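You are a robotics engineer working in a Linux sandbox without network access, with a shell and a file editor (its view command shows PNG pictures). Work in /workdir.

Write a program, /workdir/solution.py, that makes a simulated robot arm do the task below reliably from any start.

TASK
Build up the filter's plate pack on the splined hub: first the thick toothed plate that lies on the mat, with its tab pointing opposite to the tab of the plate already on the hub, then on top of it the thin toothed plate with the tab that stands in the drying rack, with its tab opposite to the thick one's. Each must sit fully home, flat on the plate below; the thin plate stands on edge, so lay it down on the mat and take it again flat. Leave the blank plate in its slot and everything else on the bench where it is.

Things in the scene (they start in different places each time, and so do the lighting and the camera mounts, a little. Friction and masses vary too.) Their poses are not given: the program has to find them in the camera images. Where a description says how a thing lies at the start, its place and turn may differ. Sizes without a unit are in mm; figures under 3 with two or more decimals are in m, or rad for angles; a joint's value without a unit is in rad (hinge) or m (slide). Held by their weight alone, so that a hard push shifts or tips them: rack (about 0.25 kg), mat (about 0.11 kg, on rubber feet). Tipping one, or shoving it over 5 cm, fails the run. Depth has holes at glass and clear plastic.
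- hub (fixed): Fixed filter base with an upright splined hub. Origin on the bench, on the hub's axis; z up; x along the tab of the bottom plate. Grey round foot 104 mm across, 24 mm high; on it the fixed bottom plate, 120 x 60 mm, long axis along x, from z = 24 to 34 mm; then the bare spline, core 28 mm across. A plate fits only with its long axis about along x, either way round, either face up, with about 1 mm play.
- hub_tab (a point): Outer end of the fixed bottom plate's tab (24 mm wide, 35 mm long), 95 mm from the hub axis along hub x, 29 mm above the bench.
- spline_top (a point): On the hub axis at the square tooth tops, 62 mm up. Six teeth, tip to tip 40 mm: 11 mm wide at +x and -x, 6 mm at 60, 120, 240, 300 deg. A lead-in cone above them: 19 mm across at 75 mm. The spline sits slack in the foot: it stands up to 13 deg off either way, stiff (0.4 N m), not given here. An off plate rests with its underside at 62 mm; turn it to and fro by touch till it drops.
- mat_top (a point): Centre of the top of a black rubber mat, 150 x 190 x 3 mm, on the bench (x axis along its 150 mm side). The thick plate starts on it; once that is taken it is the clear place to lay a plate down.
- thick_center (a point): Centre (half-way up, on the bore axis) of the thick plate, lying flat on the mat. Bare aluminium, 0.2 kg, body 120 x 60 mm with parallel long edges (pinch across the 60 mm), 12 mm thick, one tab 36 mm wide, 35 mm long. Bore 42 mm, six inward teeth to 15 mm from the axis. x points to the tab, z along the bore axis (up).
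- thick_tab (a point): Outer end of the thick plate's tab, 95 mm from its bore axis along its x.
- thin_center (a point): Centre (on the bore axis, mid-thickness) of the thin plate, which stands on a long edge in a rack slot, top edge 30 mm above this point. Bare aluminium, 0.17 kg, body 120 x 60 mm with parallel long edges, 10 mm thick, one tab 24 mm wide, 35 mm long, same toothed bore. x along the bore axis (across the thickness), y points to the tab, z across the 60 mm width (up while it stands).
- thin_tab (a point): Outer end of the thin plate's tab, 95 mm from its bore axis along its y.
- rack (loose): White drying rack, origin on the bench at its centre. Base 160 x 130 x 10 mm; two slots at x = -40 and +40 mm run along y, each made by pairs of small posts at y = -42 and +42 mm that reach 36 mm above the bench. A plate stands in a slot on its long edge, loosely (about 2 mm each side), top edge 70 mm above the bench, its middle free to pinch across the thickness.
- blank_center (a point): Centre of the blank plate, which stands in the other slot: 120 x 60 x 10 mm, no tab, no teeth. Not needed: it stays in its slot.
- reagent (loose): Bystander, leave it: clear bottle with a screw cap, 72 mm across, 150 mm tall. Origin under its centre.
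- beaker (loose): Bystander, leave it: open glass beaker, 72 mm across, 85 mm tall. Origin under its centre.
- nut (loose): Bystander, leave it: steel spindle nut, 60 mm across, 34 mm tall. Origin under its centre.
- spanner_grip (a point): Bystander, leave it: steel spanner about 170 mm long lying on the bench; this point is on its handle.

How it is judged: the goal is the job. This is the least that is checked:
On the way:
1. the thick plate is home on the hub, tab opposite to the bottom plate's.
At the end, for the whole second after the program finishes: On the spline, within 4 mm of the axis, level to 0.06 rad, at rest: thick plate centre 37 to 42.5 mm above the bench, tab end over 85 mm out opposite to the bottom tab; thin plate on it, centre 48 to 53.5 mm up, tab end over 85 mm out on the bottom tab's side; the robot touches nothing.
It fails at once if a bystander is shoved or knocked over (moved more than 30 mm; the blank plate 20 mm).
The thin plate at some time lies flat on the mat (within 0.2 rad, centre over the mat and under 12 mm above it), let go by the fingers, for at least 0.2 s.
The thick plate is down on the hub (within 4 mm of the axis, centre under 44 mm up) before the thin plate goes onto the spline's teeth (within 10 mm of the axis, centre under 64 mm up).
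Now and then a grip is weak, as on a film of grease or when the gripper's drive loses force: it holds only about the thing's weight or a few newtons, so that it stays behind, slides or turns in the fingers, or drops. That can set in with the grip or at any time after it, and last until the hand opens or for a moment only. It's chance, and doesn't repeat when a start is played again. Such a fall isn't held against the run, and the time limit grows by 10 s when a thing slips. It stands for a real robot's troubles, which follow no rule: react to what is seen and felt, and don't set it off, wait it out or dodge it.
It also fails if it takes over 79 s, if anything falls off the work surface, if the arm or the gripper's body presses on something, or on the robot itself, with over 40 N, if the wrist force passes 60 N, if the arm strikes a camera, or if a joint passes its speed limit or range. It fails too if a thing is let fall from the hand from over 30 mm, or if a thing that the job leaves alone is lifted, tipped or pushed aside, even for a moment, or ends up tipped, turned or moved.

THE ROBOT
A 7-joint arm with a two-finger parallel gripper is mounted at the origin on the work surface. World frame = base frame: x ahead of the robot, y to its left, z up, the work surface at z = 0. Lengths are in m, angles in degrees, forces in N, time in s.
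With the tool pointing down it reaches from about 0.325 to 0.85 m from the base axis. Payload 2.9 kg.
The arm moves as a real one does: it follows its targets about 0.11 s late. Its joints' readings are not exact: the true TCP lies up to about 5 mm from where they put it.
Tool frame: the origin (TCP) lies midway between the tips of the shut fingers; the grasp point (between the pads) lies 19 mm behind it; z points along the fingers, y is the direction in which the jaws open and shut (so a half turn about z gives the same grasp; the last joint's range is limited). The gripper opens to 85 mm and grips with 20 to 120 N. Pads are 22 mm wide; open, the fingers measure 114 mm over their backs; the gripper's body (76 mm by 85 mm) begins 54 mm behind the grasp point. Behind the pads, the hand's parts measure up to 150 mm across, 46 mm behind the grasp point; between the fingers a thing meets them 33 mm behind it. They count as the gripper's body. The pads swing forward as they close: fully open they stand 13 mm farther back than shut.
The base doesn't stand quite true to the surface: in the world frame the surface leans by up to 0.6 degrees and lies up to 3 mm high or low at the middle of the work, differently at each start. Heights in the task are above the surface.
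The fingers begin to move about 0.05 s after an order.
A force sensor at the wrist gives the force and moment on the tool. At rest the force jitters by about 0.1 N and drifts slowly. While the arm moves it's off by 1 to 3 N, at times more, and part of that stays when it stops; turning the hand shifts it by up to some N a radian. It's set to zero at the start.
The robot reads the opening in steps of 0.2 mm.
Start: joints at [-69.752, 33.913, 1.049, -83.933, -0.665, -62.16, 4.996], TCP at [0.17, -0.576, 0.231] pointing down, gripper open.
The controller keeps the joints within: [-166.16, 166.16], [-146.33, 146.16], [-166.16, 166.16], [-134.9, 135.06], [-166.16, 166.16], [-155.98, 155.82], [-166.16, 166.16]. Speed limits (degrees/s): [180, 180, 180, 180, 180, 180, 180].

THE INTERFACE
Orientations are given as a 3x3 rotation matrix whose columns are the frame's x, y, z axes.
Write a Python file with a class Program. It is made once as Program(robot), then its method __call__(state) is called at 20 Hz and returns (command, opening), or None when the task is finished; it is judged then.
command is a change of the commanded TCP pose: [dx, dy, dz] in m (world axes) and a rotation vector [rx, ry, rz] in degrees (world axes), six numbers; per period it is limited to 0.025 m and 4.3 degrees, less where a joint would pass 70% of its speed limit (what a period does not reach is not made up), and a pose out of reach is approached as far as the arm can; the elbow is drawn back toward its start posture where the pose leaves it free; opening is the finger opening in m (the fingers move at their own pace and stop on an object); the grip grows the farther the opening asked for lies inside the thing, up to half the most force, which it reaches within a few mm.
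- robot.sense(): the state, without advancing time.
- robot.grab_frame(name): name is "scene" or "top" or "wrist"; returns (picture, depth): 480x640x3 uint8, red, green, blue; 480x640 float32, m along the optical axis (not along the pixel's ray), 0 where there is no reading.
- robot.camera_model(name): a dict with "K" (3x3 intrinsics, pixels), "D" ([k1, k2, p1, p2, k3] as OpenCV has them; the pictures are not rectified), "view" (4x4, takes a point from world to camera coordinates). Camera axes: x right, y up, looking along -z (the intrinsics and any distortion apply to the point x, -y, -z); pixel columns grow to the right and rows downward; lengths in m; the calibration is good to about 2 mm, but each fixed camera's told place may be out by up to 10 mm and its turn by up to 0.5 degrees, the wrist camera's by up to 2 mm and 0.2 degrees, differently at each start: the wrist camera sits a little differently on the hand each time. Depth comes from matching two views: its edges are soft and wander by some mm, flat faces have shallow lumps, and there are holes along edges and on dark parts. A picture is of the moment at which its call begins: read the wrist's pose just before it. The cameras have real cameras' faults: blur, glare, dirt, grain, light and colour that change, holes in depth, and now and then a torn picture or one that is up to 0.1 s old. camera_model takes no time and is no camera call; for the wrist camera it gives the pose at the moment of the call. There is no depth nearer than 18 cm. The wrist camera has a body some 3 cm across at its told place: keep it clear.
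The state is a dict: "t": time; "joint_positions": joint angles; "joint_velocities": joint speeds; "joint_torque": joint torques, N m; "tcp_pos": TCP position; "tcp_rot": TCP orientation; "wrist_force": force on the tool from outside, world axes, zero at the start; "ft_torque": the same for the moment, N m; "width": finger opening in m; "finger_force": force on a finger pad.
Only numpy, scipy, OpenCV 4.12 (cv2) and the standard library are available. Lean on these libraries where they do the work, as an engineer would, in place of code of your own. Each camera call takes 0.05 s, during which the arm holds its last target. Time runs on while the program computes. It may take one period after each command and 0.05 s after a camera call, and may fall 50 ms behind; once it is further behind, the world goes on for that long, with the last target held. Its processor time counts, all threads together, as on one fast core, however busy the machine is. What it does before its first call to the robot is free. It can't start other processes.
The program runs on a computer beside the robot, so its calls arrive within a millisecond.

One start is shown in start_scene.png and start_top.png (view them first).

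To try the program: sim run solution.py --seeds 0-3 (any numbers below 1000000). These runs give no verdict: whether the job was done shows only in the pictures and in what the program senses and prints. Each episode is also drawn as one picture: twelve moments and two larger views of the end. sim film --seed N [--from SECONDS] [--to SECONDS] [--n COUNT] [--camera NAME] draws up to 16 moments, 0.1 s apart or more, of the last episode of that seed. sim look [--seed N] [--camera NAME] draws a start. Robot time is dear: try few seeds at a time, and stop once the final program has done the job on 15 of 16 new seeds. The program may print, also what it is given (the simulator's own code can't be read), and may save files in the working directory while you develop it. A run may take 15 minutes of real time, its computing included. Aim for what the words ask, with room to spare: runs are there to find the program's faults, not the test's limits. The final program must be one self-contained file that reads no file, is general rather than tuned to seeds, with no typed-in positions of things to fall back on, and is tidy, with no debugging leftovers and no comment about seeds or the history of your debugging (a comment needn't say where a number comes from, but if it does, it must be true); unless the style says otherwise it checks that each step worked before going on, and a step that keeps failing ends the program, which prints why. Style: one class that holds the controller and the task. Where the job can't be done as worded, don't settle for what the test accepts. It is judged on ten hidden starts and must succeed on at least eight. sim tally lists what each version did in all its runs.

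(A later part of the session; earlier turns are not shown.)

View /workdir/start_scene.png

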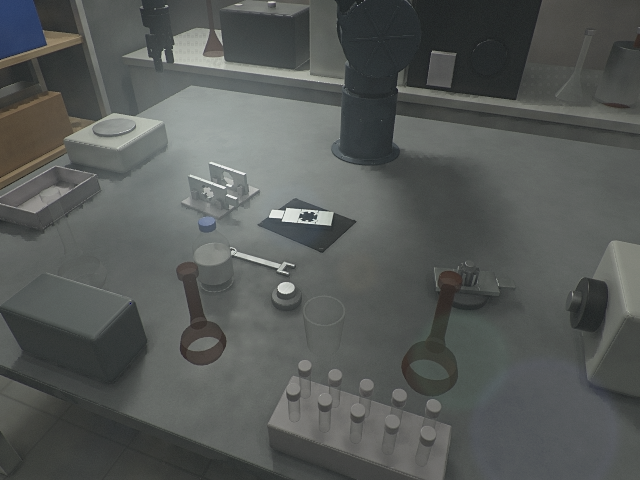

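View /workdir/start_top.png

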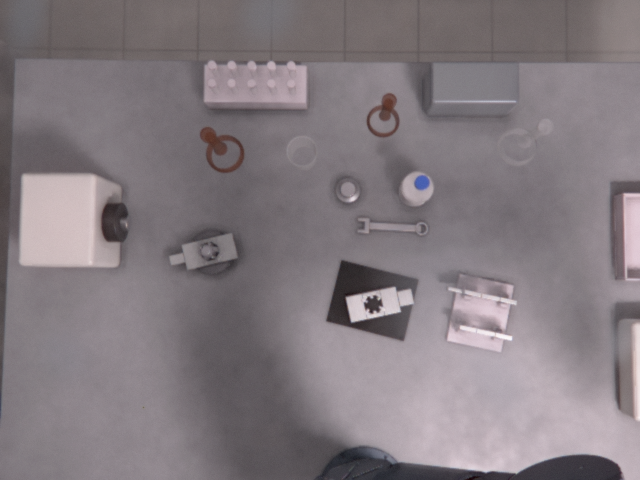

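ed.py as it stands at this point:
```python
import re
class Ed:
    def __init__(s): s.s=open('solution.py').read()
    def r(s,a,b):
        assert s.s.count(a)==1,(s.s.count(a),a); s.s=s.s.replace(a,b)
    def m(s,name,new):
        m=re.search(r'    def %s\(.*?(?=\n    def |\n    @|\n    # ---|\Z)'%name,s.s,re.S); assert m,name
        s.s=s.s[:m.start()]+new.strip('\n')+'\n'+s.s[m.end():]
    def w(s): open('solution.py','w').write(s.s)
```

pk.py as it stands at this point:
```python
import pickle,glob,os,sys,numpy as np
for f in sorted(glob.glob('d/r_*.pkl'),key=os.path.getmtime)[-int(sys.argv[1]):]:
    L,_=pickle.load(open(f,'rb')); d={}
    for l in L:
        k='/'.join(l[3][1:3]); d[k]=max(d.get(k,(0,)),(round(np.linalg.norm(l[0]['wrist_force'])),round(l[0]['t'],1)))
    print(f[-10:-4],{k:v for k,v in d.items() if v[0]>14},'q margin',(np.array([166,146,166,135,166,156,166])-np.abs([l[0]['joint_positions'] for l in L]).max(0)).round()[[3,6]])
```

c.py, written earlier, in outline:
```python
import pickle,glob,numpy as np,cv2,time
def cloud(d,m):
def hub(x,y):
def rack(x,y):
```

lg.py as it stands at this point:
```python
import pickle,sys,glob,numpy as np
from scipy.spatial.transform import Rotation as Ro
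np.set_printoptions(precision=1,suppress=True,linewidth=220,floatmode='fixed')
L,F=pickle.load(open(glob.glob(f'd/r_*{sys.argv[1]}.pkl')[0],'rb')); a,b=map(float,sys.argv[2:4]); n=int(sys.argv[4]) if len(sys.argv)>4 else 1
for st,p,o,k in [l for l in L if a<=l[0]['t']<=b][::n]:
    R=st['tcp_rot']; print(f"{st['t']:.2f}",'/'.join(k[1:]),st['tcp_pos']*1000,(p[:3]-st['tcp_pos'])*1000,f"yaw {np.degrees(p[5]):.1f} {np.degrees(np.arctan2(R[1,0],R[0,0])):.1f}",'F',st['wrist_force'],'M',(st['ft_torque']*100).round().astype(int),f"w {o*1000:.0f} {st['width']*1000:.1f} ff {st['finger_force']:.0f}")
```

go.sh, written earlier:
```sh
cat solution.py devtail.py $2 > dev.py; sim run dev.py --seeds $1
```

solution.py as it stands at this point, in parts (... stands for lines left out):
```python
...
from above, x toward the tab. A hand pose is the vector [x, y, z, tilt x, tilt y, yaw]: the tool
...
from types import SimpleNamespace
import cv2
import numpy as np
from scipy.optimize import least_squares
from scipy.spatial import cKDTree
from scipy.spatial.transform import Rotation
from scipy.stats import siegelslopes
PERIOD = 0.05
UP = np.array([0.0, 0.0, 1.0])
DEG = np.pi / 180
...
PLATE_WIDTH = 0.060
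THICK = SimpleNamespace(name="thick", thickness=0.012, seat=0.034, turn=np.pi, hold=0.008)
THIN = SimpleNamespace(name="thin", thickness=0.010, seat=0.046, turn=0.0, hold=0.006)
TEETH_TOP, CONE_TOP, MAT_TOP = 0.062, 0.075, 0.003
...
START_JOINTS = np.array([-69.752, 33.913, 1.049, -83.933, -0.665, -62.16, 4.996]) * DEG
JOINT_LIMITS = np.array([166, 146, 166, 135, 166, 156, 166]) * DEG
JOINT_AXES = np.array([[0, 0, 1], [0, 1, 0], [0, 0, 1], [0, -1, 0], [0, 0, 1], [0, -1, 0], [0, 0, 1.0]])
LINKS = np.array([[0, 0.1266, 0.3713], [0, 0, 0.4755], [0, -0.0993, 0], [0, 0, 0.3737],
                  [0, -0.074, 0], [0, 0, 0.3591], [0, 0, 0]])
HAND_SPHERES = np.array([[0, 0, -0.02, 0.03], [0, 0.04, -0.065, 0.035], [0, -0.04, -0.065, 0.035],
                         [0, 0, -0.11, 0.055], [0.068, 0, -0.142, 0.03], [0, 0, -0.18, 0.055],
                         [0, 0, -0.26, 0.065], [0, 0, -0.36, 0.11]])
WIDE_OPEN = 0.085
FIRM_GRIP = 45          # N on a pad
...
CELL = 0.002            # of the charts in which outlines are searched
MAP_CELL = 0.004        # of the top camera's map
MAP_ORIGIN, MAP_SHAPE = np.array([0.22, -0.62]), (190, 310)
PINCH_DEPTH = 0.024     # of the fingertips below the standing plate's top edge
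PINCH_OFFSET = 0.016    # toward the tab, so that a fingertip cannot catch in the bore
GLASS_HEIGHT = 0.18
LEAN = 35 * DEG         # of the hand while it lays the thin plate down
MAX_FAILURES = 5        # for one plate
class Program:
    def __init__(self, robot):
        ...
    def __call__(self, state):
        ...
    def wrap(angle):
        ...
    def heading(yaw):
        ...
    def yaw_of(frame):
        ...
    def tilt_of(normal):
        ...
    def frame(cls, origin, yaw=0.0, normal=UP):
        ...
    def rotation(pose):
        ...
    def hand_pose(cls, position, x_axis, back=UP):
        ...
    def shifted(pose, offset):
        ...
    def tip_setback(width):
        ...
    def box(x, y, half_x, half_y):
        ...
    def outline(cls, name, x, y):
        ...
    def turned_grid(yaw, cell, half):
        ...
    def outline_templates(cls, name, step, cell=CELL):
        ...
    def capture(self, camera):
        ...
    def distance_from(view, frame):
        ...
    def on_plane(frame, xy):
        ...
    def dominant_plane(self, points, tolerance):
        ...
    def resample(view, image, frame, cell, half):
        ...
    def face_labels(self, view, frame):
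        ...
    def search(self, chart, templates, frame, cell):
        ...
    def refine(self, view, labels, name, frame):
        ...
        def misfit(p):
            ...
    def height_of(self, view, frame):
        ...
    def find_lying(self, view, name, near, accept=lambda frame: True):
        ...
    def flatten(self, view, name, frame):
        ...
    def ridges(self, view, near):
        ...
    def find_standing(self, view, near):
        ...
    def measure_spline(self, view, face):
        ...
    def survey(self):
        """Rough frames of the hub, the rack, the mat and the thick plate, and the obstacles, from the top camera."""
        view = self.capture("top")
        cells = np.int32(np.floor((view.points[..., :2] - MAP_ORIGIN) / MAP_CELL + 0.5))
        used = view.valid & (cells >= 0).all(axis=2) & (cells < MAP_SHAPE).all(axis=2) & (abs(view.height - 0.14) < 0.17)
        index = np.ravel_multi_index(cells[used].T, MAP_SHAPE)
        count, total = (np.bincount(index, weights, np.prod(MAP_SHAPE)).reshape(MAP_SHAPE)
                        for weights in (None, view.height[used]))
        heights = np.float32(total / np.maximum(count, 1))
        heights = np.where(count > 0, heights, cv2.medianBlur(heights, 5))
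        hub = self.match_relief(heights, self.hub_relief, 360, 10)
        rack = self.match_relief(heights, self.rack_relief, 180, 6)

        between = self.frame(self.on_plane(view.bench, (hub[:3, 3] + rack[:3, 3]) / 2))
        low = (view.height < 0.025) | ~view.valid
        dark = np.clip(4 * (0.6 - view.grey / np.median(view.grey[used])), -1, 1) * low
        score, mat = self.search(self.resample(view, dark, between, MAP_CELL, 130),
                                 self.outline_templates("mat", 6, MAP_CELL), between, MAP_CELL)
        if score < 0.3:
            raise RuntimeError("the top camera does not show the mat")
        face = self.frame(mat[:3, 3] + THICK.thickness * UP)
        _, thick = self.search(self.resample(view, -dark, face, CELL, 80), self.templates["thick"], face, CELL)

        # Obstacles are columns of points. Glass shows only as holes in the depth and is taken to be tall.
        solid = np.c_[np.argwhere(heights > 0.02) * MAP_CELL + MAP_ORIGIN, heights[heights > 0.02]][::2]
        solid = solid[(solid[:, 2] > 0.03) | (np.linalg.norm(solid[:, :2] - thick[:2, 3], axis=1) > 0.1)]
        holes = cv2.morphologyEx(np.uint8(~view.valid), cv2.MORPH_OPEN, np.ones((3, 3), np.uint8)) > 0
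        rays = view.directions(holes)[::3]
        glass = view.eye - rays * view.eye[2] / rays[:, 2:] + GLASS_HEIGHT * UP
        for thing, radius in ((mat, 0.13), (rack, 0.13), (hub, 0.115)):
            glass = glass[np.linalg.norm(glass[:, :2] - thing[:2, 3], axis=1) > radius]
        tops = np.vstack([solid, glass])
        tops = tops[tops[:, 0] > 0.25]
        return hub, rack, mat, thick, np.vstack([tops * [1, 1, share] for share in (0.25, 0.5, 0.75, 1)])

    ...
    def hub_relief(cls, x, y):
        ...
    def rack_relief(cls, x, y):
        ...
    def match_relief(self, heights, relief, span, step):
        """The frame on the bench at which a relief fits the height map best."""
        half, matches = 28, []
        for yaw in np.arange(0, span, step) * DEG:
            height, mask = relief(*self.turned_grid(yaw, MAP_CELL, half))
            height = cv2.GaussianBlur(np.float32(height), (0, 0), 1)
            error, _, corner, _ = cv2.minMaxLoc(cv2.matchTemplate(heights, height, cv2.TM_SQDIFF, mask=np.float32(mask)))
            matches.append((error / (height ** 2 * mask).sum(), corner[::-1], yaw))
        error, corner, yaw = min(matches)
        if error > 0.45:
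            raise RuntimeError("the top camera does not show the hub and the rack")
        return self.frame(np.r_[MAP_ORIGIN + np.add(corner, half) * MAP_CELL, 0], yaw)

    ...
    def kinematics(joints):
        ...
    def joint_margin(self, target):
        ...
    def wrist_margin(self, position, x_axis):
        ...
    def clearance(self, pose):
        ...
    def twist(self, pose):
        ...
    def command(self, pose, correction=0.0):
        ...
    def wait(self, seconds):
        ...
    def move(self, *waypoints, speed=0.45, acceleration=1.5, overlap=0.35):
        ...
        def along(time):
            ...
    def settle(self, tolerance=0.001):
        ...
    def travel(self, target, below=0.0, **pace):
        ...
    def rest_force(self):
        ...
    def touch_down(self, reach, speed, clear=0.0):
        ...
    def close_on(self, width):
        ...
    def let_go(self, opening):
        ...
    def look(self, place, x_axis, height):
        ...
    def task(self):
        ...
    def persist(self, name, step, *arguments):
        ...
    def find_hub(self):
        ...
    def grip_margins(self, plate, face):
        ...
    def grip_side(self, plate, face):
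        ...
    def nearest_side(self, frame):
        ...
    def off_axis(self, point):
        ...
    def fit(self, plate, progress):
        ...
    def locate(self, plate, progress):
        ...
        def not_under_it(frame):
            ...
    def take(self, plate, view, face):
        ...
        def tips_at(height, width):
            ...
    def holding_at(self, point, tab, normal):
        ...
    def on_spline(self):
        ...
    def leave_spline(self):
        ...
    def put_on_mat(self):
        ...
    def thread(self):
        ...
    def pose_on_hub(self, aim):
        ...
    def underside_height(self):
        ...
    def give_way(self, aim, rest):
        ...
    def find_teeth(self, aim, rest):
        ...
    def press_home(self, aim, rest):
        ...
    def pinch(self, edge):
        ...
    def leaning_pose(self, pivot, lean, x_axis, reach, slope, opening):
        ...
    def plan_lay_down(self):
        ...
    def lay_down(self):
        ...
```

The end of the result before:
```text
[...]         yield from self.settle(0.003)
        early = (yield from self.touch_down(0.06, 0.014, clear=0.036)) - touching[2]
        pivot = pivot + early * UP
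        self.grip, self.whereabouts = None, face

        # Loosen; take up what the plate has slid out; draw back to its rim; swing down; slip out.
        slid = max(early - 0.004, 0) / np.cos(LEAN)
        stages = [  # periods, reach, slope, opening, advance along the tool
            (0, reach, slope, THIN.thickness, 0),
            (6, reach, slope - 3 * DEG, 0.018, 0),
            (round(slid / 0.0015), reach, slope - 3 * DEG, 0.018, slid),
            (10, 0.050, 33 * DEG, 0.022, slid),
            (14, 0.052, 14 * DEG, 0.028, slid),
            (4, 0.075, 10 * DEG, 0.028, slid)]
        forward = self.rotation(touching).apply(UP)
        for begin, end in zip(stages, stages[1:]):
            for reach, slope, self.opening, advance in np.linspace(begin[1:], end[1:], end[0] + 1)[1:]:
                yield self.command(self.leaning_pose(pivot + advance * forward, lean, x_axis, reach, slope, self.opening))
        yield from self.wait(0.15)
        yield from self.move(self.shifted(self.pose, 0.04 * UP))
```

```bash
cd /workdir; python3 - <<'E'
from ed import Ed
e=Ed()
e.m('find_teeth','''
    def find_teeth(self, aim, rest):
        """Sink over the cone until the teeth mesh. Where the plate rests on them, lift it, turn it to or fro and feel again."""
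        others = sorted(np.arange(-12, 13, 6) * DEG, key=lambda turn: abs(turn - aim.turn))[1:]
        while True:
            blocked = 0
            while blocked < 14 and aim.height > TEETH_TOP - 0.02:
                push, reached = self.give_way(aim, rest), self.underside_height()
                if reached < TEETH_TOP - 0.005:
                    return
                blocked = blocked + 1 if push > 3.5 else max(blocked - 1, 0)
                speed = np.interp(aim.height, [TEETH_TOP + 0.003, CONE_TOP], [0.009, 0.025])
                aim.height -= PERIOD * np.interp(push, [2, 4, 6, 25, 40], [speed, 0.003, 0, 0, -0.015])
                yield self.command(self.pose_on_hub(aim))
            reached = self.underside_height()
            if not others or reached > TEETH_TOP + 0.009:
                raise RuntimeError(f"the plate sticks with its underside {reached * 1000:.0f} mm up")
            aim.height = reached + 0.010
            yield from self.move(self.pose_on_hub(aim))
            yield from self.wait(0.1)
            aim.turn = others.pop(0)
            yield from self.move(self.pose_on_hub(aim))
''')
e.r('''        for _ in range(round(5 / PERIOD)):
''','''        aim.height = max(aim.height, seat + 0.006)
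        for _ in range(round(5 / PERIOD)):
''')
e.w()
E
cat > shtail.py <<'E'

    def blank(s):
        v=yield from s.look(s.rk[:3,3],s.rx,.21); o=[]
        for r in s.ridges(v,s.rk[:3,3]):
            l=s.face_labels(v,r); sc,f=s.search(s.resample(v,l,r,CELL,80),s.templates['edge'],r,CELL); o.append(_d(s.refine(v,l,'edge',f)[0]))
        print('\n   RACK',o)
    def matpose(s):
        v=yield from s.look(s.mat[:3,3],s.mx,.2); l=np.clip(4*(.6-v.grey/np.median(v.grey)),-1,1); f=s.mat
        for _ in range(4): f,_w=s.refine(v,l,'mat',f)
        print('\n   MAT',_d(f))
    def persist(s,name,*a):
        if 'thin' in name:
            s.rk=s.whereabouts; s.rx=s.rk[:3,0]*s.nearest_side(s.rk); s.mx=s.rx
            yield from s.matpose(); yield from s.blank()
        r=yield from Base.persist(s,name,*a)
        if 'thin' in name: yield from s.matpose(); yield from s.blank()
        return r
E
rm -f d/lock*; echo spl spl spl > modes.txt; sh go.sh 35-37 injtail.py | grep -v "drawn\|lying\|standing"; python3 pk.py 3;  sh go.sh 38-41 shtail.py | grep  "seed\|peaks\|RACK\|MAT\|s, fit\|home"; sim tally | tail -3
```

```text
seed 35: ran (56.78 s, 0.93 s of it while the program computed)
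  peaks (forces smoothed over 0.04 s; joint_speed as a share of its limit): {'wrist_N': 31.85, 'joint_speed': 0.53}
  printed:
      [0.0] ['look']MODE spl
    
      [55.3] []
    ID 1075912585
seed 36: ran (55.43 s, 0.83 s of it while the program computed)
  peaks (forces smoothed over 0.04 s; joint_speed as a share of its limit): {'wrist_N': 21.35, 'joint_speed': 0.54}
  printed:
      [0.0] ['look']MODE spl
    
      [54.0] []
    ID 1075843757
seed 37: ran (69.04 s, 0.89 s of it while the program computed)
  peaks (forces smoothed over 0.04 s; joint_speed as a share of its limit): {'wrist_N': 21.22, 'joint_speed': 0.53}
  printed:
      [0.0] ['look']MODE spl
    
      [12.7] []  [12.7] ['locate']
      [67.6] []
    ID 1075912017
3 run
912585 {'take/move': (25, 10.3), 'take/close_on': (27, 11.9), 'thread/thread': (32, 12.1)} q margin [ 8. 52.]
843757 {'take/close_on': (19, 41.4), 'thread/thread': (23, 19.7)} q margin [30. 37.]
912017 {'take/close_on': (27, 54.9), 'thread/thread': (21, 25.8)} q margin [ 8. 43.]
seed 38: ran (52.41 s, 0.96 s of it while the program computed)
  peaks (forces smoothed over 0.04 s; joint_speed as a share of its limit): {'wrist_N': 34.37, 'joint_speed': 0.5}
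       MAT [439.0, -128.5, 4.1, 168.5, 0.0]
       RACK [[466.1, 186.6, 68.0, 76.0, 0.7], [544.3, 174.5, 68.8, 76.1, 0.6]]
       MAT [440.0, -128.7, 4.1, 168.7, 0.0]
       RACK [[544.2, 174.3, 68.7, 75.9, 0.5]]
    Both plates are home.
seed 39: ran (3.01 s, 1.21 s of it while the program computed)
  peaks (forces smoothed over 0.04 s; joint_speed as a share of its limit): {'wrist_N': 0.31, 'joint_speed': 0.0}
seed 40: ran (52.46 s, 0.96 s of it while the program computed)
  peaks (forces smoothed over 0.04 s; joint_speed as a share of its limit): {'wrist_N': 13.17, 'joint_speed': 0.52}
       MAT [493.5, 77.2, 5.3, 17.2, 0.0]
       RACK [[631.4, -223.8, 71.1, -80.0, 0.6], [552.3, -230.7, 72.3, 100.2, 0.4]]
       MAT [494.7, 76.3, 5.3, 17.3, 0.0]
       RACK [[552.3, -230.5, 72.3, 100.1, 0.3]]
    Both plates are home.
seed 41: ran (56.87 s, 1.17 s of it while the program computed)
  peaks (forces smoothed over 0.04 s; joint_speed as a share of its limit): {'wrist_N': 49.23, 'joint_speed': 0.46}
       MAT [451.1, -15.2, 5.7, 8.9, 0.0]
       RACK [[509.7, 421.8, 67.8, 113.4, 0.5], [435.7, 394.4, 68.2, 113.1, 0.6], [579.0, 555.3, 92.7, 152.9, 5.7]]
       lying [449.1, -21.9, 15.8, 121.1, 0.6] 13.3 cam [-0.2 -1.3 -0.5]39.2 s, fitting the thin plate: the grip is weak
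       MAT [450.9, -16.9, 5.7, 8.9, 0.0]
       RACK [[433.8, 393.2, 68.2, 113.5, 0.6], [578.4, 558.6, 91.8, -30.8, 5.9]]
    Both plates are home.
seed 38 drawn, picture: /workdir/pics/film_66_38.png
seed 39 drawn, picture: /workdir/pics/film_66_39.png
seed 40 drawn, picture: /workdir/pics/film_66_40.png
seed 41 drawn, picture: /workdir/pics/film_66_41.png
version 11, dev.py: 3 runs, on seeds 35-37; peak wrist force 32 N, highest fall 0 mm, largest shift of a thing to be left alone 1 mm
version 12, dev.py: 4 runs, on seeds 38-41; peak wrist force 49 N, highest fall 0 mm, largest shift of a thing to be left alone 2 mm
The program as it stands hasn't run.
```

```bash
cd /workdir; python3 pk.py 4; cat > sv.py <<'E'
import pickle,glob,os,numpy as np,cv2,re
src=open('solution.py').read().replace("        if error > 0.45:","        print(round(error,2),end=' ')\n        if error > 0.45:").replace("        if score < 0.3:","        print('mat',round(score,2),end=' '); self.dbg=(heights,dark)\n        if score < 0.3:").replace("_, thick = self.search(self.resample(view, -dark, face, CELL, 80), self.templates[\"thick\"], face, CELL)","sc, thick = self.search(self.resample(view, -dark, face, CELL, 80), self.templates[\"thick\"], face, CELL); print('thick',round(sc,2),end=' ')")
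exec(src)
class R:
    def camera_model(s,n): return s.f[1]
    def grab_frame(s,n): return s.f[0]
r=R(); P=Program(r); seen=set()
for f in sorted(glob.glob('d/r_*.pkl'),key=os.path.getmtime):
    L,F=pickle.load(open(f,'rb'))
    if not F: continue
    t,n,fr,m,st=F[0]; key=m['view'][0,3]
    if key in seen: continue
    seen.add(key); r.f=(fr,m); print(f[-10:],end=' ')
    try: o=P.survey(); print(round(np.degrees(P.yaw_of(o[3]))))
    except RuntimeError as e:
        print(e); from c import cloud; w=cloud(fr[1],m); o=cv2.applyColorMap(np.clip((w[...,2]+.02)/.11*255,0,255).astype(np.uint8),cv2.COLORMAP_TURBO); o[fr[1]==0]=0
        cv2.imwrite('a.png',np.hstack([fr[0][...,::-1],o]))
E
python3 sv.py
```

View /workdir/a.png

```text
152633 {} q margin [ 51. 161.]
026159 {'fit/take': (21, 40.0)} q margin [14. 46.]
972013 {'fit/take': (27, 10.6), 'fit/thread': (35, 17.0)} q margin [20. 37.]
938743 {'fit/take': (33, 10.9), 'fit/thread': (49, 49.8)} q margin [18. 50.]
193920.pkl 0.04 0.15 mat 0.56 thick 0.73 -120
193808.pkl 0.04 0.14 mat 0.58 thick 0.74 -35
142746.pkl 0.03 0.09 mat 0.62 thick 0.87 -90
115199.pkl 0.06 0.11 mat 0.59 thick 0.76 -55
205094.pkl 0.05 0.11 mat 0.44 thick 0.74 -50
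682920.pkl 0.03 0.09 mat 0.45 thick 0.79 -120
397141.pkl 0.03 0.17 mat 0.57 thick 0.74 -85
463553.pkl 0.03 0.12 mat 0.59 thick 0.77 -30
582000.pkl 0.03 0.15 mat 0.53 thick 0.69 -110
747378.pkl 0.04 0.09 mat 0.63 thick 0.8 -130
090693.pkl 0.04 0.17 mat 0.6 thick 0.81 105
108634.pkl 0.03 0.17 mat 0.33 thick 0.35 -100
061293.pkl 0.04 0.15 mat 0.59 thick 0.79 -110
004562.pkl 0.04 0.19 mat 0.57 thick 0.78 -110
766184.pkl 0.03 0.15 mat 0.54 thick 0.77 -120
574834.pkl 0.04 0.12 mat 0.58 thick 0.85 -85
574869.pkl 0.04 0.12 mat 0.48 thick 0.6 -120
720962.pkl 0.03 0.11 mat 0.56 thick 0.66 -90
518629.pkl 0.03 0.09 mat 0.43 thick 0.84 75
472959.pkl 0.04 0.14 mat 0.61 thick 0.8 -125
493636.pkl 0.04 0.14 mat 0.46 thick 0.62 -125
920735.pkl 0.03 0.21 mat 0.53 thick 0.67 -105
085735.pkl 0.03 0.13 mat 0.44 thick 0.56 -100
598988.pkl 0.04 0.17 mat 0.55 thick 0.59 -110
866889.pkl 0.03 0.11 mat 0.5 thick 0.63 -100
649081.pkl 0.03 0.14 mat 0.48 thick 0.76 -90
618835.pkl 0.05 0.15 mat 0.57 thick 0.75 115
847591.pkl 0.03 0.12 mat 0.61 thick 0.73 -25
624584.pkl 0.03 0.1 mat 0.5 thick 0.64 -125
213585.pkl 0.04 0.18 mat 0.54 thick 0.73 -100
091699.pkl 0.04 0.1 mat 0.57 thick 0.8 -80
750908.pkl 0.04 0.15 mat 0.49 thick 0.69 -95
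024632.pkl 0.02 0.15 mat 0.57 thick 0.7 -50
451956.pkl 0.03 0.14 mat 0.57 thick 0.79 115
482734.pkl 0.03 0.12 mat 0.42 thick 0.74 -120
454060.pkl 0.03 0.2 mat 0.57 thick 0.78 -115
564646.pkl 0.04 0.13 mat 0.55 thick 0.74 -60
152633.pkl 0.05 0.15 mat 0.27 the top camera does not show the mat
026159.pkl 0.04 0.12 mat 0.61 thick 0.66 -100
972013.pkl 0.03 0.09 mat 0.59 thick 0.8 -130
938743.pkl 0.04 0.11 mat 0.53 thick 0.71 -40
```

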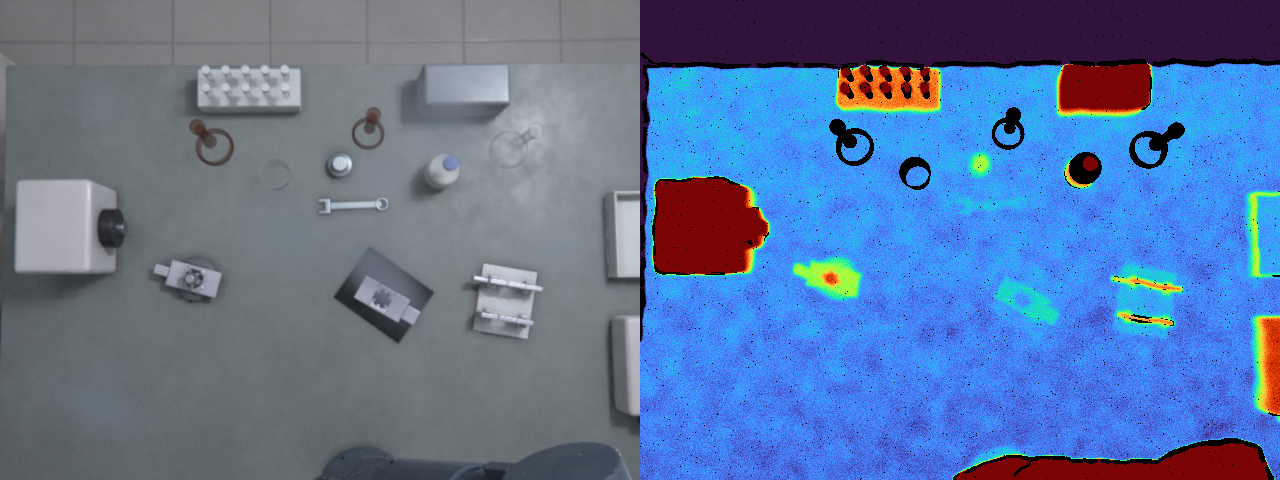

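```bash
cd /workdir; python3 lg.py 938743 47.6 50.6 1 | cut -c1-160; python3 lg.py 972013 16.2 17.3 1| cut -c1-160;  python3 lg.py 912585 11.4 12.4 1| cut -c1-160
```

```text
47.61 fit/thread/find_teeth [ 460.2 -252.1   80.5] [-1.6  0.5 -6.8] yaw -68.9 -68.9 F [-0.2 -0.3 -1.5] M [1 2 0] w 48 58.1 ff 64
47.66 fit/thread/find_teeth [ 460.6 -252.3   79.9] [-2.0  0.8 -7.3] yaw -68.9 -68.9 F [ 0.0 -0.7 -1.1] M [-3  0 -1] w 48 58.1 ff 64
47.71 fit/thread/find_teeth [ 460.5 -252.3   78.4] [-1.9  0.7 -6.7] yaw -68.9 -68.9 F [-0.1 -0.8 -1.5] M [-2 -1  0] w 48 59.4 ff 19
47.76 fit/thread/find_teeth [ 460.0 -252.1   76.4] [-1.4  0.5 -5.7] yaw -68.9 -68.9 F [-0.0 -0.6 -0.4] M [-1  0 -1] w 48 59.7 ff 9
47.81 fit/thread/find_teeth [ 459.5 -251.8   74.5] [-0.9  0.2 -4.6] yaw -68.9 -68.9 F [-0.4 -0.6 -1.3] M [-1  3 -1] w 48 56.7 ff 64
47.86 fit/thread/find_teeth [ 459.1 -251.6   72.7] [-0.4  0.0 -3.6] yaw -68.9 -68.9 F [-0.2 -0.4 -2.0] M [ 1  1 -1] w 48 56.7 ff 64
47.91 fit/thread/find_teeth [ 458.8 -251.6   71.3] [-0.2  0.0 -2.2] yaw -68.9 -68.9 F [ 0.1 -0.1  4.6] M [ 9 -5  0] w 48 56.7 ff 65
47.96 fit/thread/find_teeth [ 458.7 -251.4   70.3] [-0.1 -0.2 -1.9] yaw -68.9 -68.9 F [ 0.5  1.1 -1.5] M [36 -9  1] w 48 56.7 ff 64
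48.01 fit/thread/find_teeth [ 458.6 -251.1   69.2] [ 0.0 -0.5 -1.5] yaw -68.9 -68.9 F [ 0.3  0.2 -1.9] M [10 -4 -1] w 48 56.7 ff 64
48.06 fit/thread/find_teeth [ 458.6 -251.1   68.7] [ 0.1 -0.4 -1.6] yaw -68.9 -69.0 F [ 0.1  0.8 -1.2] M [27 -4  1] w 48 56.7 ff 64
48.11 fit/thread/find_teeth [ 458.7 -251.2   68.5] [-0.0 -0.3 -1.8] yaw -68.9 -69.0 F [0.0 0.9 0.9] M [32  4  0] w 48 56.7 ff 64
48.16 fit/thread/find_teeth [ 458.6 -251.2   67.9] [ 0.1 -0.3 -1.8] yaw -68.9 -68.9 F [-0.4  2.4 -1.1] M [57 10  0] w 48 56.7 ff 64
48.21 fit/thread/find_teeth [ 458.4 -251.1   67.2] [ 0.2 -0.3 -1.6] yaw -68.9 -68.9 F [-0.8  1.8 -1.3] M [45 12  0] w 48 56.7 ff 64
48.26 fit/thread/find_teeth [ 458.4 -251.1   66.7] [ 0.3 -0.2 -1.5] yaw -68.9 -68.9 F [-0.7  2.0 -1.1] M [53 12  1] w 48 56.7 ff 64
48.31 fit/thread/find_teeth [ 458.4 -251.1   66.1] [ 0.2 -0.2 -1.4] yaw -68.9 -68.9 F [-0.6  1.9 -1.0] M [50 14  0] w 48 56.7 ff 64
48.36 fit/thread/find_teeth [ 458.4 -251.1   65.6] [ 0.2 -0.1 -1.3] yaw -68.9 -68.9 F [-0.9  2.1 -1.0] M [53 13  1] w 48 56.7 ff 64
48.41 fit/thread/find_teeth [ 458.4 -251.1   65.1] [ 0.2 -0.1 -1.3] yaw -68.9 -68.9 F [-0.9  2.0 -1.0] M [53 14  1] w 48 56.7 ff 64
48.46 fit/thread/find_teeth [ 458.4 -251.1   64.7] [ 0.2 -0.0 -1.3] yaw -68.9 -68.9 F [-0.8  1.7 -1.0] M [51 15  1] w 48 56.7 ff 64
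48.51 fit/thread/find_teeth [ 458.4 -251.1   64.2] [ 0.2  0.0 -1.3] yaw -68.9 -68.9 F [-0.9  1.6 -1.2] M [50 15  0] w 48 56.7 ff 64
48.56 fit/thread/find_teeth [ 458.4 -251.1   63.8] [ 0.1  0.1 -1.4] yaw -68.9 -68.9 F [-1.0  1.7 -1.2] M [48 17 -1] w 48 56.7 ff 64
48.61 fit/thread/find_teeth [ 458.4 -251.1   63.4] [ 0.1  0.1 -1.4] yaw -68.9 -68.9 F [-1.0  1.6 -1.2] M [47 18  0] w 48 56.7 ff 64
48.66 fit/thread/find_teeth [ 458.4 -251.1   62.9] [ 0.1  0.1 -1.4] yaw -68.9 -68.9 F [-0.9  1.6 -1.2] M [44 16  0] w 48 56.7 ff 64
48.71 fit/thread/find_teeth [ 458.4 -251.1   62.5] [ 0.1  0.2 -1.4] yaw -68.9 -68.9 F [-1.0  1.4 -1.2] M [41 17  1] w 48 56.7 ff 64
48.76 fit/thread/find_teeth [ 458.4 -251.1   62.1] [ 0.0  0.2 -1.4] yaw -68.9 -68.9 F [-1.0  1.4 -1.3] M [41 16  0] w 48 56.7 ff 64
48.81 fit/thread/find_teeth [ 458.5 -251.1   61.6] [ 0.0  0.2 -1.4] yaw -68.9 -68.9 F [-1.0  1.1 -1.2] M [37 16  1] w 48 56.7 ff 64
48.86 fit/thread/find_teeth [ 458.5 -251.1   61.2] [-0.0  0.2 -1.4] yaw -68.9 -68.9 F [-0.8  0.8 -1.1] M [34 13 -1] w 48 56.7 ff 64
48.91 fit/thread/find_teeth [ 458.5 -251.1   60.7] [-0.0  0.2 -1.4] yaw -68.9 -68.9 F [-0.7  0.7 -1.1] M [30 13 -1] w 48 56.7 ff 64
48.96 fit/thread/find_teeth [ 458.5 -251.1   60.3] [-0.1  0.2 -1.4] yaw -68.9 -68.9 F [-0.9  0.6 -1.4] M [26 13  0] w 48 56.7 ff 64
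49.01 fit/thread/find_teeth [ 458.5 -251.1   59.8] [-0.1  0.2 -1.4] yaw -68.9 -68.9 F [-0.8  0.4 -1.2] M [23 10  0] w 48 56.7 ff 64
49.06 fit/thread/find_teeth [ 458.5 -251.0   59.4] [-0.1  0.2 -1.4] yaw -68.9 -68.9 F [-0.7  0.2 -1.2] M [22 10  0] w 48 56.7 ff 64
49.11 fit/thread/find_teeth [ 458.5 -251.0   58.9] [-0.1  0.2 -1.4] yaw -68.9 -68.9 F [-0.6  0.2 -1.3] M [20  9  0] w 48 56.7 ff 64
49.16 fit/thread/find_teeth [ 458.5 -251.0   58.5] [-0.1  0.2 -1.4] yaw -68.9 -68.9 F [-0.6  0.4 -1.3] M [19  8  0] w 48 56.7 ff 64
49.21 fit/thread/find_teeth [ 458.5 -251.0   58.0] [-0.1  0.2 -1.4] yaw -68.9 -68.9 F [-0.2  0.4 -1.3] M [16  6  1] w 48 56.7 ff 64
49.26 fit/thread/press_home [ 458.5 -251.0   57.6] [-0.2  0.1 -2.2] yaw -67.7 -68.9 F [-0.2  0.4 -1.4] M [14  5  0] w 48 56.7 ff 64
49.31 fit/thread/press_home [ 458.5 -251.0   57.1] [-0.3  0.1 -3.0] yaw -66.5 -68.9 F [-0.4  0.1 -1.2] M [12  5  0] w 48 56.7 ff 64
49.36 fit/thread/press_home [ 458.6 -251.0   56.5] [-0.5  0.0 -3.6] yaw -65.3 -68.6 F [-0.5  0.3 -1.0] M [17  6  0] w 48 56.7 ff 64
49.41 fit/thread/press_home [ 458.6 -251.0   55.5] [-0.6 -0.1 -3.5] yaw -64.1 -67.7 F [-0.4  0.7 -1.1] M [26  7  0] w 48 56.7 ff 64
49.46 fit/thread/press_home [ 458.4 -250.9   54.2] [-0.6 -0.2 -3.1] yaw -62.9 -66.6 F [-0.3  1.0 -1.4] M [32  2 -3] w 48 56.7 ff 64
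49.51 fit/thread/press_home [ 458.2 -250.7   53.0] [-0.4 -0.5 -2.5] yaw -61.7 -65.5 F [-0.5  1.1 -0.9] M [42 -1 -3] w 48 56.7 ff 64
49.56 fit/thread/press_home [ 458.1 -250.7   52.5] [-0.4 -0.2 -2.0] yaw -61.6 -64.5 F [-2.0  6.1 16.3] M [143  39 -26] w 48 56.7 ff 67
49.61 fit/thread/press_home [ 457.9 -250.6   52.3] [-0.3  0.1 -1.3] yaw -62.8 -63.5 F [-3.5  9.8 35.1] M [217  64 -51] w 48 56.7 ff 70
49.66 fit/thread/press_home [ 457.8 -250.6   52.2] [-0.2  0.7 -0.4] yaw -64.0 -62.9 F [-3.8 13.1 46.6] M [288  62 -68] w 48 56.7 ff 72
49.71 fit/thread/press_home [ 457.8 -250.6   52.2] [-0.3  1.1  0.4] yaw -64.6 -62.8 F [-4.5 11.4 47.8] M [255  78 -70] w 48 56.7 ff 72
49.76 fit/thread/press_home [ 457.8 -250.6   52.2] [-0.4  1.5  1.1] yaw -64.6 -63.0 F [-4.5 11.5 47.3] M [257  75 -38] w 48 56.7 ff 72
49.81 fit/thread/press_home [ 457.8 -250.6   52.2] [-0.6  2.1  1.9] yaw -64.6 -63.2 F [-3.9 13.0 47.1] M [290  59   4] w 48 56.7 ff 72
49.86 fit/thread/press_home [ 457.8 -250.6   52.2] [-0.7  2.4  2.6] yaw -64.6 -63.6 F [-3.0  9.4 41.2] M [211  42   9] w 48 56.7 ff 71
49.91 fit/thread/press_home [ 457.8 -250.6   52.2] [-0.7  2.7  3.2] yaw -64.6 -63.9 F [-1.3  9.2 37.7] M [203   8  12] w 48 56.7 ff 71
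49.96 fit/thread/press_home [ 457.8 -250.6   52.3] [-0.7  2.9  3.7] yaw -64.6 -64.0 F [-0.8  6.8 34.3] M [159  -1  11] w 48 56.7 ff 70
50.01 fit/thread/press_home [ 457.8 -250.6   52.3] [-0.7  3.1  4.2] yaw -64.6 -64.0 F [-0.4  6.0 32.4] M [142  -8  11] w 48 56.7 ff 70
50.06 fit/thread/press_home [ 457.9 -250.5   52.3] [-0.8  3.2  0.5] yaw -64.6 -64.1 F [-0.2  4.8 30.4] M [117 -12  10] w 48 56.7 ff 69
50.11 fit/thread/let_go [ 457.9 -250.5   52.3] [-0.8  3.2  0.5] yaw -64.6 -64.1 F [-0.1  3.8 28.9] M [ 99 -15  10] w 53 56.7 ff 69
50.16 fit/thread/let_go [ 457.9 -250.5   52.3] [-0.8  3.2  0.5] yaw -64.6 -64.1 F [-0.4  2.9 28.1] M [ 77 -11   8] w 58 56.7 ff 69
50.21 fit/thread/let_go [ 457.9 -250.5   52.3] [-0.8  3.2  0.5] yaw -64.6 -64.1 F [-0.4  2.7 28.2] M [ 74 -11   9] w 63 56.7 ff 69
50.26 fit/thread/let_go [ 457.9 -250.4   52.0] [-0.8  3.1  0.8] yaw -64.6 -64.2 F [-0.1  0.9 22.8] M [38 -6  1] w 68 58.1 ff 40
50.31 fit/thread/let_go [ 456.3 -249.5   50.9] [0.8 2.2 1.9] yaw -64.6 -64.2 F [-1.6 -0.2 -0.1] M [ 2 11  0] w 73 62.6 ff 0
50.36 fit/thread/let_go [ 456.4 -249.3   50.5] [0.7 2.0 2.3] yaw -64.6 -64.2 F [-0.3 -0.1 -0.7] M [0 0 0] w 76 67.6 ff 0
50.41 fit/thread/let_go/wait [ 457.1 -249.5   51.4] [-0.0  2.2  1.4] yaw -64.6 -64.3 F [ 0.2 -0.6  1.1] M [-3 -4  1] w 76 72.5 ff 0
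50.46 fit/thread/let_go/wait [ 456.5 -249.1   51.3] [0.6 1.8 1.5] yaw -64.6 -64.4 F [-0.4 -0.5  0.3] M [ 0  1 -1] w 76 75.9 ff 0
50.51 fit/thread/let_go/wait [ 456.2 -248.7   51.1] [0.9 1.4 1.7] yaw -64.6 -64.5 F [-0.2 -0.3 -0.3] M [0 1 1] w 76 75.9 ff 0
50.56 fit/locate/look/travel/move [ 456.5 -248.6   51.5] [0.6 1.3 2.6] yaw -64.6 -64.5 F [ 0.1 -0.3  0.2] M [ 0  1 -1] w 85 75.9 ff 0
16.21 fit/thread/press_home [ 554.0 -326.4   36.5] [-2.9  0.5 -3.0] yaw -79.8 -79.9 F [-9.0  3.6  6.2] M [ 54 191  20] w 48 57.6 ff 70
16.26 fit/thread/press_home [ 554.0 -326.4   36.2] [-3.2  0.6 -2.9] yaw -79.8 -79.9 F [-8.4  3.2  7.1] M [ 41 182  17] w 48 57.6 ff 70
16.31 fit/thread/press_home [ 553.9 -326.4   36.1] [-3.5  0.7 -2.9] yaw -79.8 -79.8 F [-8.5  3.7  9.7] M [ 48 197  15] w 48 57.6 ff 70
16.36 fit/thread/press_home [ 553.9 -326.4   36.1] [-3.7  0.9 -2.9] yaw -79.8 -79.8 F [-8.2  3.9 12.2] M [ 47 196  12] w 48 57.6 ff 70
16.41 fit/thread/press_home [ 553.9 -326.4   36.1] [-4.0  1.0 -2.9] yaw -79.8 -79.8 F [-8.1  4.3 14.9] M [ 53 199  10] w 48 57.6 ff 71
16.46 fit/thread/press_home [ 553.9 -326.4   36.1] [-4.3  1.2 -2.9] yaw -79.8 -79.8 F [-8.0  4.4 17.8] M [ 59 202   8] w 48 57.6 ff 71
16.51 fit/thread/press_home [ 553.9 -326.4   36.0] [-4.6  1.4 -2.9] yaw -79.8 -79.8 F [-7.7  4.6 20.0] M [ 61 200   5] w 48 57.6 ff 71
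16.56 fit/thread/press_home [ 553.9 -326.4   36.0] [-4.8  1.5 -2.9] yaw -79.8 -79.8 F [-7.3  4.9 22.4] M [ 62 198   3] w 48 57.6 ff 71
16.61 fit/thread/press_home [ 553.9 -326.4   36.0] [-5.1  1.7 -2.8] yaw -79.8 -79.7 F [-7.2  5.0 24.7] M [ 62 197   2] w 48 57.6 ff 72
16.66 fit/thread/press_home [ 553.9 -326.4   36.0] [-5.3  1.9 -2.6] yaw -79.8 -79.7 F [-6.8  5.1 26.9] M [ 65 196  -1] w 48 57.6 ff 72
16.71 fit/thread/press_home [ 553.9 -326.4   36.0] [-5.5  2.1 -2.3] yaw -79.8 -79.7 F [-6.5  5.3 29.0] M [ 64 193   0] w 48 57.6 ff 72
16.76 fit/thread/press_home [ 553.9 -326.4   36.0] [-5.7  2.3 -2.0] yaw -79.8 -79.7 F [-6.0  5.1 30.9] M [ 65 188  -2] w 48 57.6 ff 72
16.81 fit/thread/press_home [ 553.9 -326.4   36.0] [-5.9  2.5  0.5] yaw -79.8 -79.7 F [-5.6  5.2 32.4] M [ 60 181  -4] w 48 57.9 ff 73
16.86 fit/thread/let_go [ 553.9 -326.4   36.0] [-5.9  2.5  0.5] yaw -79.8 -79.7 F [-5.0  4.9 33.8] M [ 55 168  -3] w 53 57.9 ff 73
16.91 fit/thread/let_go [ 553.9 -326.4   36.0] [-5.9  2.5  0.5] yaw -79.8 -79.7 F [-4.0  4.3 34.2] M [ 46 152  -4] w 58 57.9 ff 73
16.96 fit/thread/let_go [ 553.9 -326.4   36.0] [-5.9  2.5  0.5] yaw -79.8 -79.6 F [-3.1  5.0 34.3] M [ 59 133  -4] w 63 57.9 ff 73
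17.01 fit/thread/let_go [ 553.8 -326.4   35.8] [-5.9  2.5  0.6] yaw -79.8 -79.6 F [-1.3  5.4 33.8] M [63 87  1] w 68 58.1 ff 60
17.06 fit/thread/let_go [ 552.9 -325.7   34.0] [-4.9  1.8  2.4] yaw -79.8 -79.6 F [-0.2  1.1  1.0] M [ 7  4 -1] w 73 62.6 ff 0
17.11 fit/thread/let_go [ 551.4 -324.9   32.5] [-3.4  1.0  3.9] yaw -79.8 -79.7 F [-0.5  0.2 -1.1] M [ 3  6 -2] w 76 67.6 ff 0
17.16 fit/thread/let_go/wait [ 551.6 -324.7   33.5] [-3.6  0.7  2.9] yaw -79.8 -79.7 F [ 0.2 -0.0  1.0] M [-1  0 -2] w 76 72.5 ff 0
17.21 fit/thread/let_go/wait [ 551.4 -324.4   33.6] [-3.4  0.5  2.8] yaw -79.8 -79.7 F [1.0 0.1 1.0] M [ 1 -7  0] w 76 75.9 ff 0
17.26 fit/thread/let_go/wait [ 549.5 -324.1   32.4] [-1.5  0.1  4.1] yaw -79.8 -79.8 F [ 0.1  0.5 -0.4] M [4 1 0] w 76 75.9 ff 0
11.43 take/close_on [ 623.4 -109.9   -1.5] [ 0.3 -0.0 -0.2] yaw -120.6 -120.6 F [-0.1 -0.1  0.6] M [-1  1  0] w 64 72.3 ff 0
11.47 take/close_on [ 623.3 -109.9   -1.8] [ 0.4 -0.0  0.0] yaw -120.6 -120.6 F [-0.1 -0.2  0.5] M [0 1 1] w 60 68.3 ff 0
11.53 take/close_on [ 623.2 -109.9   -2.0] [ 0.4 -0.0  0.3] yaw -120.6 -120.6 F [-0.2 -0.3  0.4] M [0 0 0] w 56 64.2 ff 0
11.57 take/close_on [ 623.5 -110.0   -2.1] [0.1 0.1 0.3] yaw -120.6 -120.6 F [ 0.8 -0.9  1.1] M [-13 -15  -2] w 52 60.3 ff 0
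11.62 take/close_on [ 624.3 -110.2   -1.3] [-0.6  0.3 -0.4] yaw -120.6 -120.6 F [ 3.4 -0.8 -1.0] M [ -8 -48   0] w 48 58.3 ff 65
11.68 take/close_on [ 624.0 -110.2   -1.6] [-0.4  0.3  2.8] yaw -120.6 -120.6 F [-3.6  1.8 17.0] M [42 80  1] w 48 58.3 ff 67
11.72 take/close_on/wait [ 624.0 -110.2   -1.6] [-0.4  0.3  2.8] yaw -120.6 -120.6 F [-2.5  1.9 16.6] M [44 47 -1] w 48 58.3 ff 67
11.78 take/close_on/wait [ 624.0 -110.2   -1.6] [-0.4  0.3  2.9] yaw -120.6 -120.6 F [-1.3  2.3 17.8] M [56 25 -1] w 48 58.3 ff 67
11.82 take/close_on/wait [ 624.0 -110.2   -1.6] [-0.4  0.3  2.9] yaw -120.6 -120.6 F [-1.6  2.9 23.1] M [64 31 -1] w 48 58.3 ff 68
11.88 take/close_on/wait [ 624.0 -110.2   -1.6] [-0.4  0.3  2.9] yaw -120.6 -120.6 F [-1.7  3.3 24.0] M [71 30 -1] w 48 58.3 ff 68
11.93 take/close_on/wait [ 624.0 -110.2   -1.6] [-0.4  0.3  2.9] yaw -120.6 -120.6 F [-2.1  3.5 26.6] M [78 36 -1] w 48 58.3 ff 68
11.97 thread/thread/travel/move [ 624.0 -110.2   -1.6] [-0.4  0.3  4.5] yaw -120.6 -120.6 F [-2.2  3.9 29.0] M [86 39 -3] w 48 58.3 ff 68
12.03 thread/thread/travel/move [ 624.0 -110.2   -1.7] [-0.4  0.3  8.8] yaw -120.6 -120.6 F [-2.6  4.4 31.4] M [92 46 -2] w 48 58.3 ff 68
12.07 thread/thread/travel/move [ 624.0 -110.2   -1.7] [-0.3  0.3 15.3] yaw -120.6 -120.6 F [-2.5  4.2 31.4] M [90 44 -3] w 48 58.3 ff 69
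12.12 thread/thread/travel/move [ 624.0 -110.2   -1.5] [-0.3  0.3 23.6] yaw -120.6 -120.6 F [ 0.5  0.8 12.3] M [ 20 -15  -3] w 48 58.3 ff 66
12.18 thread/thread/travel/move [ 623.0 -109.7   -1.1] [ 0.7 -0.2 32.8] yaw -120.6 -120.6 F [ 0.0  0.6 -4.2] M [ 9 -6  2] w 48 58.3 ff 65
12.22 thread/thread/travel/move [ 621.2 -109.2    2.4] [ 2.4 -0.7 39.9] yaw -120.6 -120.7 F [-0.4 -0.0 -4.9] M [ 2 -2  0] w 48 58.3 ff 65
12.28 thread/thread/travel/move [ 619.8 -109.0   10.5] [ 3.8 -0.9 42.7] yaw -120.6 -120.7 F [-1.0  0.6 -3.7] M [3 5 0] w 48 58.3 ff 65
12.32 thread/thread/travel/move [ 619.7 -109.3   21.6] [ 4.0 -0.6 42.5] yaw -120.6 -120.6 F [-0.6  0.2 -3.7] M [1 1 0] w 48 58.3 ff 65
12.38 thread/thread/travel/move [ 620.4 -109.6   34.3] [ 3.3 -0.2 40.1] yaw -120.6 -120.7 F [-0.7  0.0 -2.7] M [ 2  3 -1] w 48 58.3 ff 65
```

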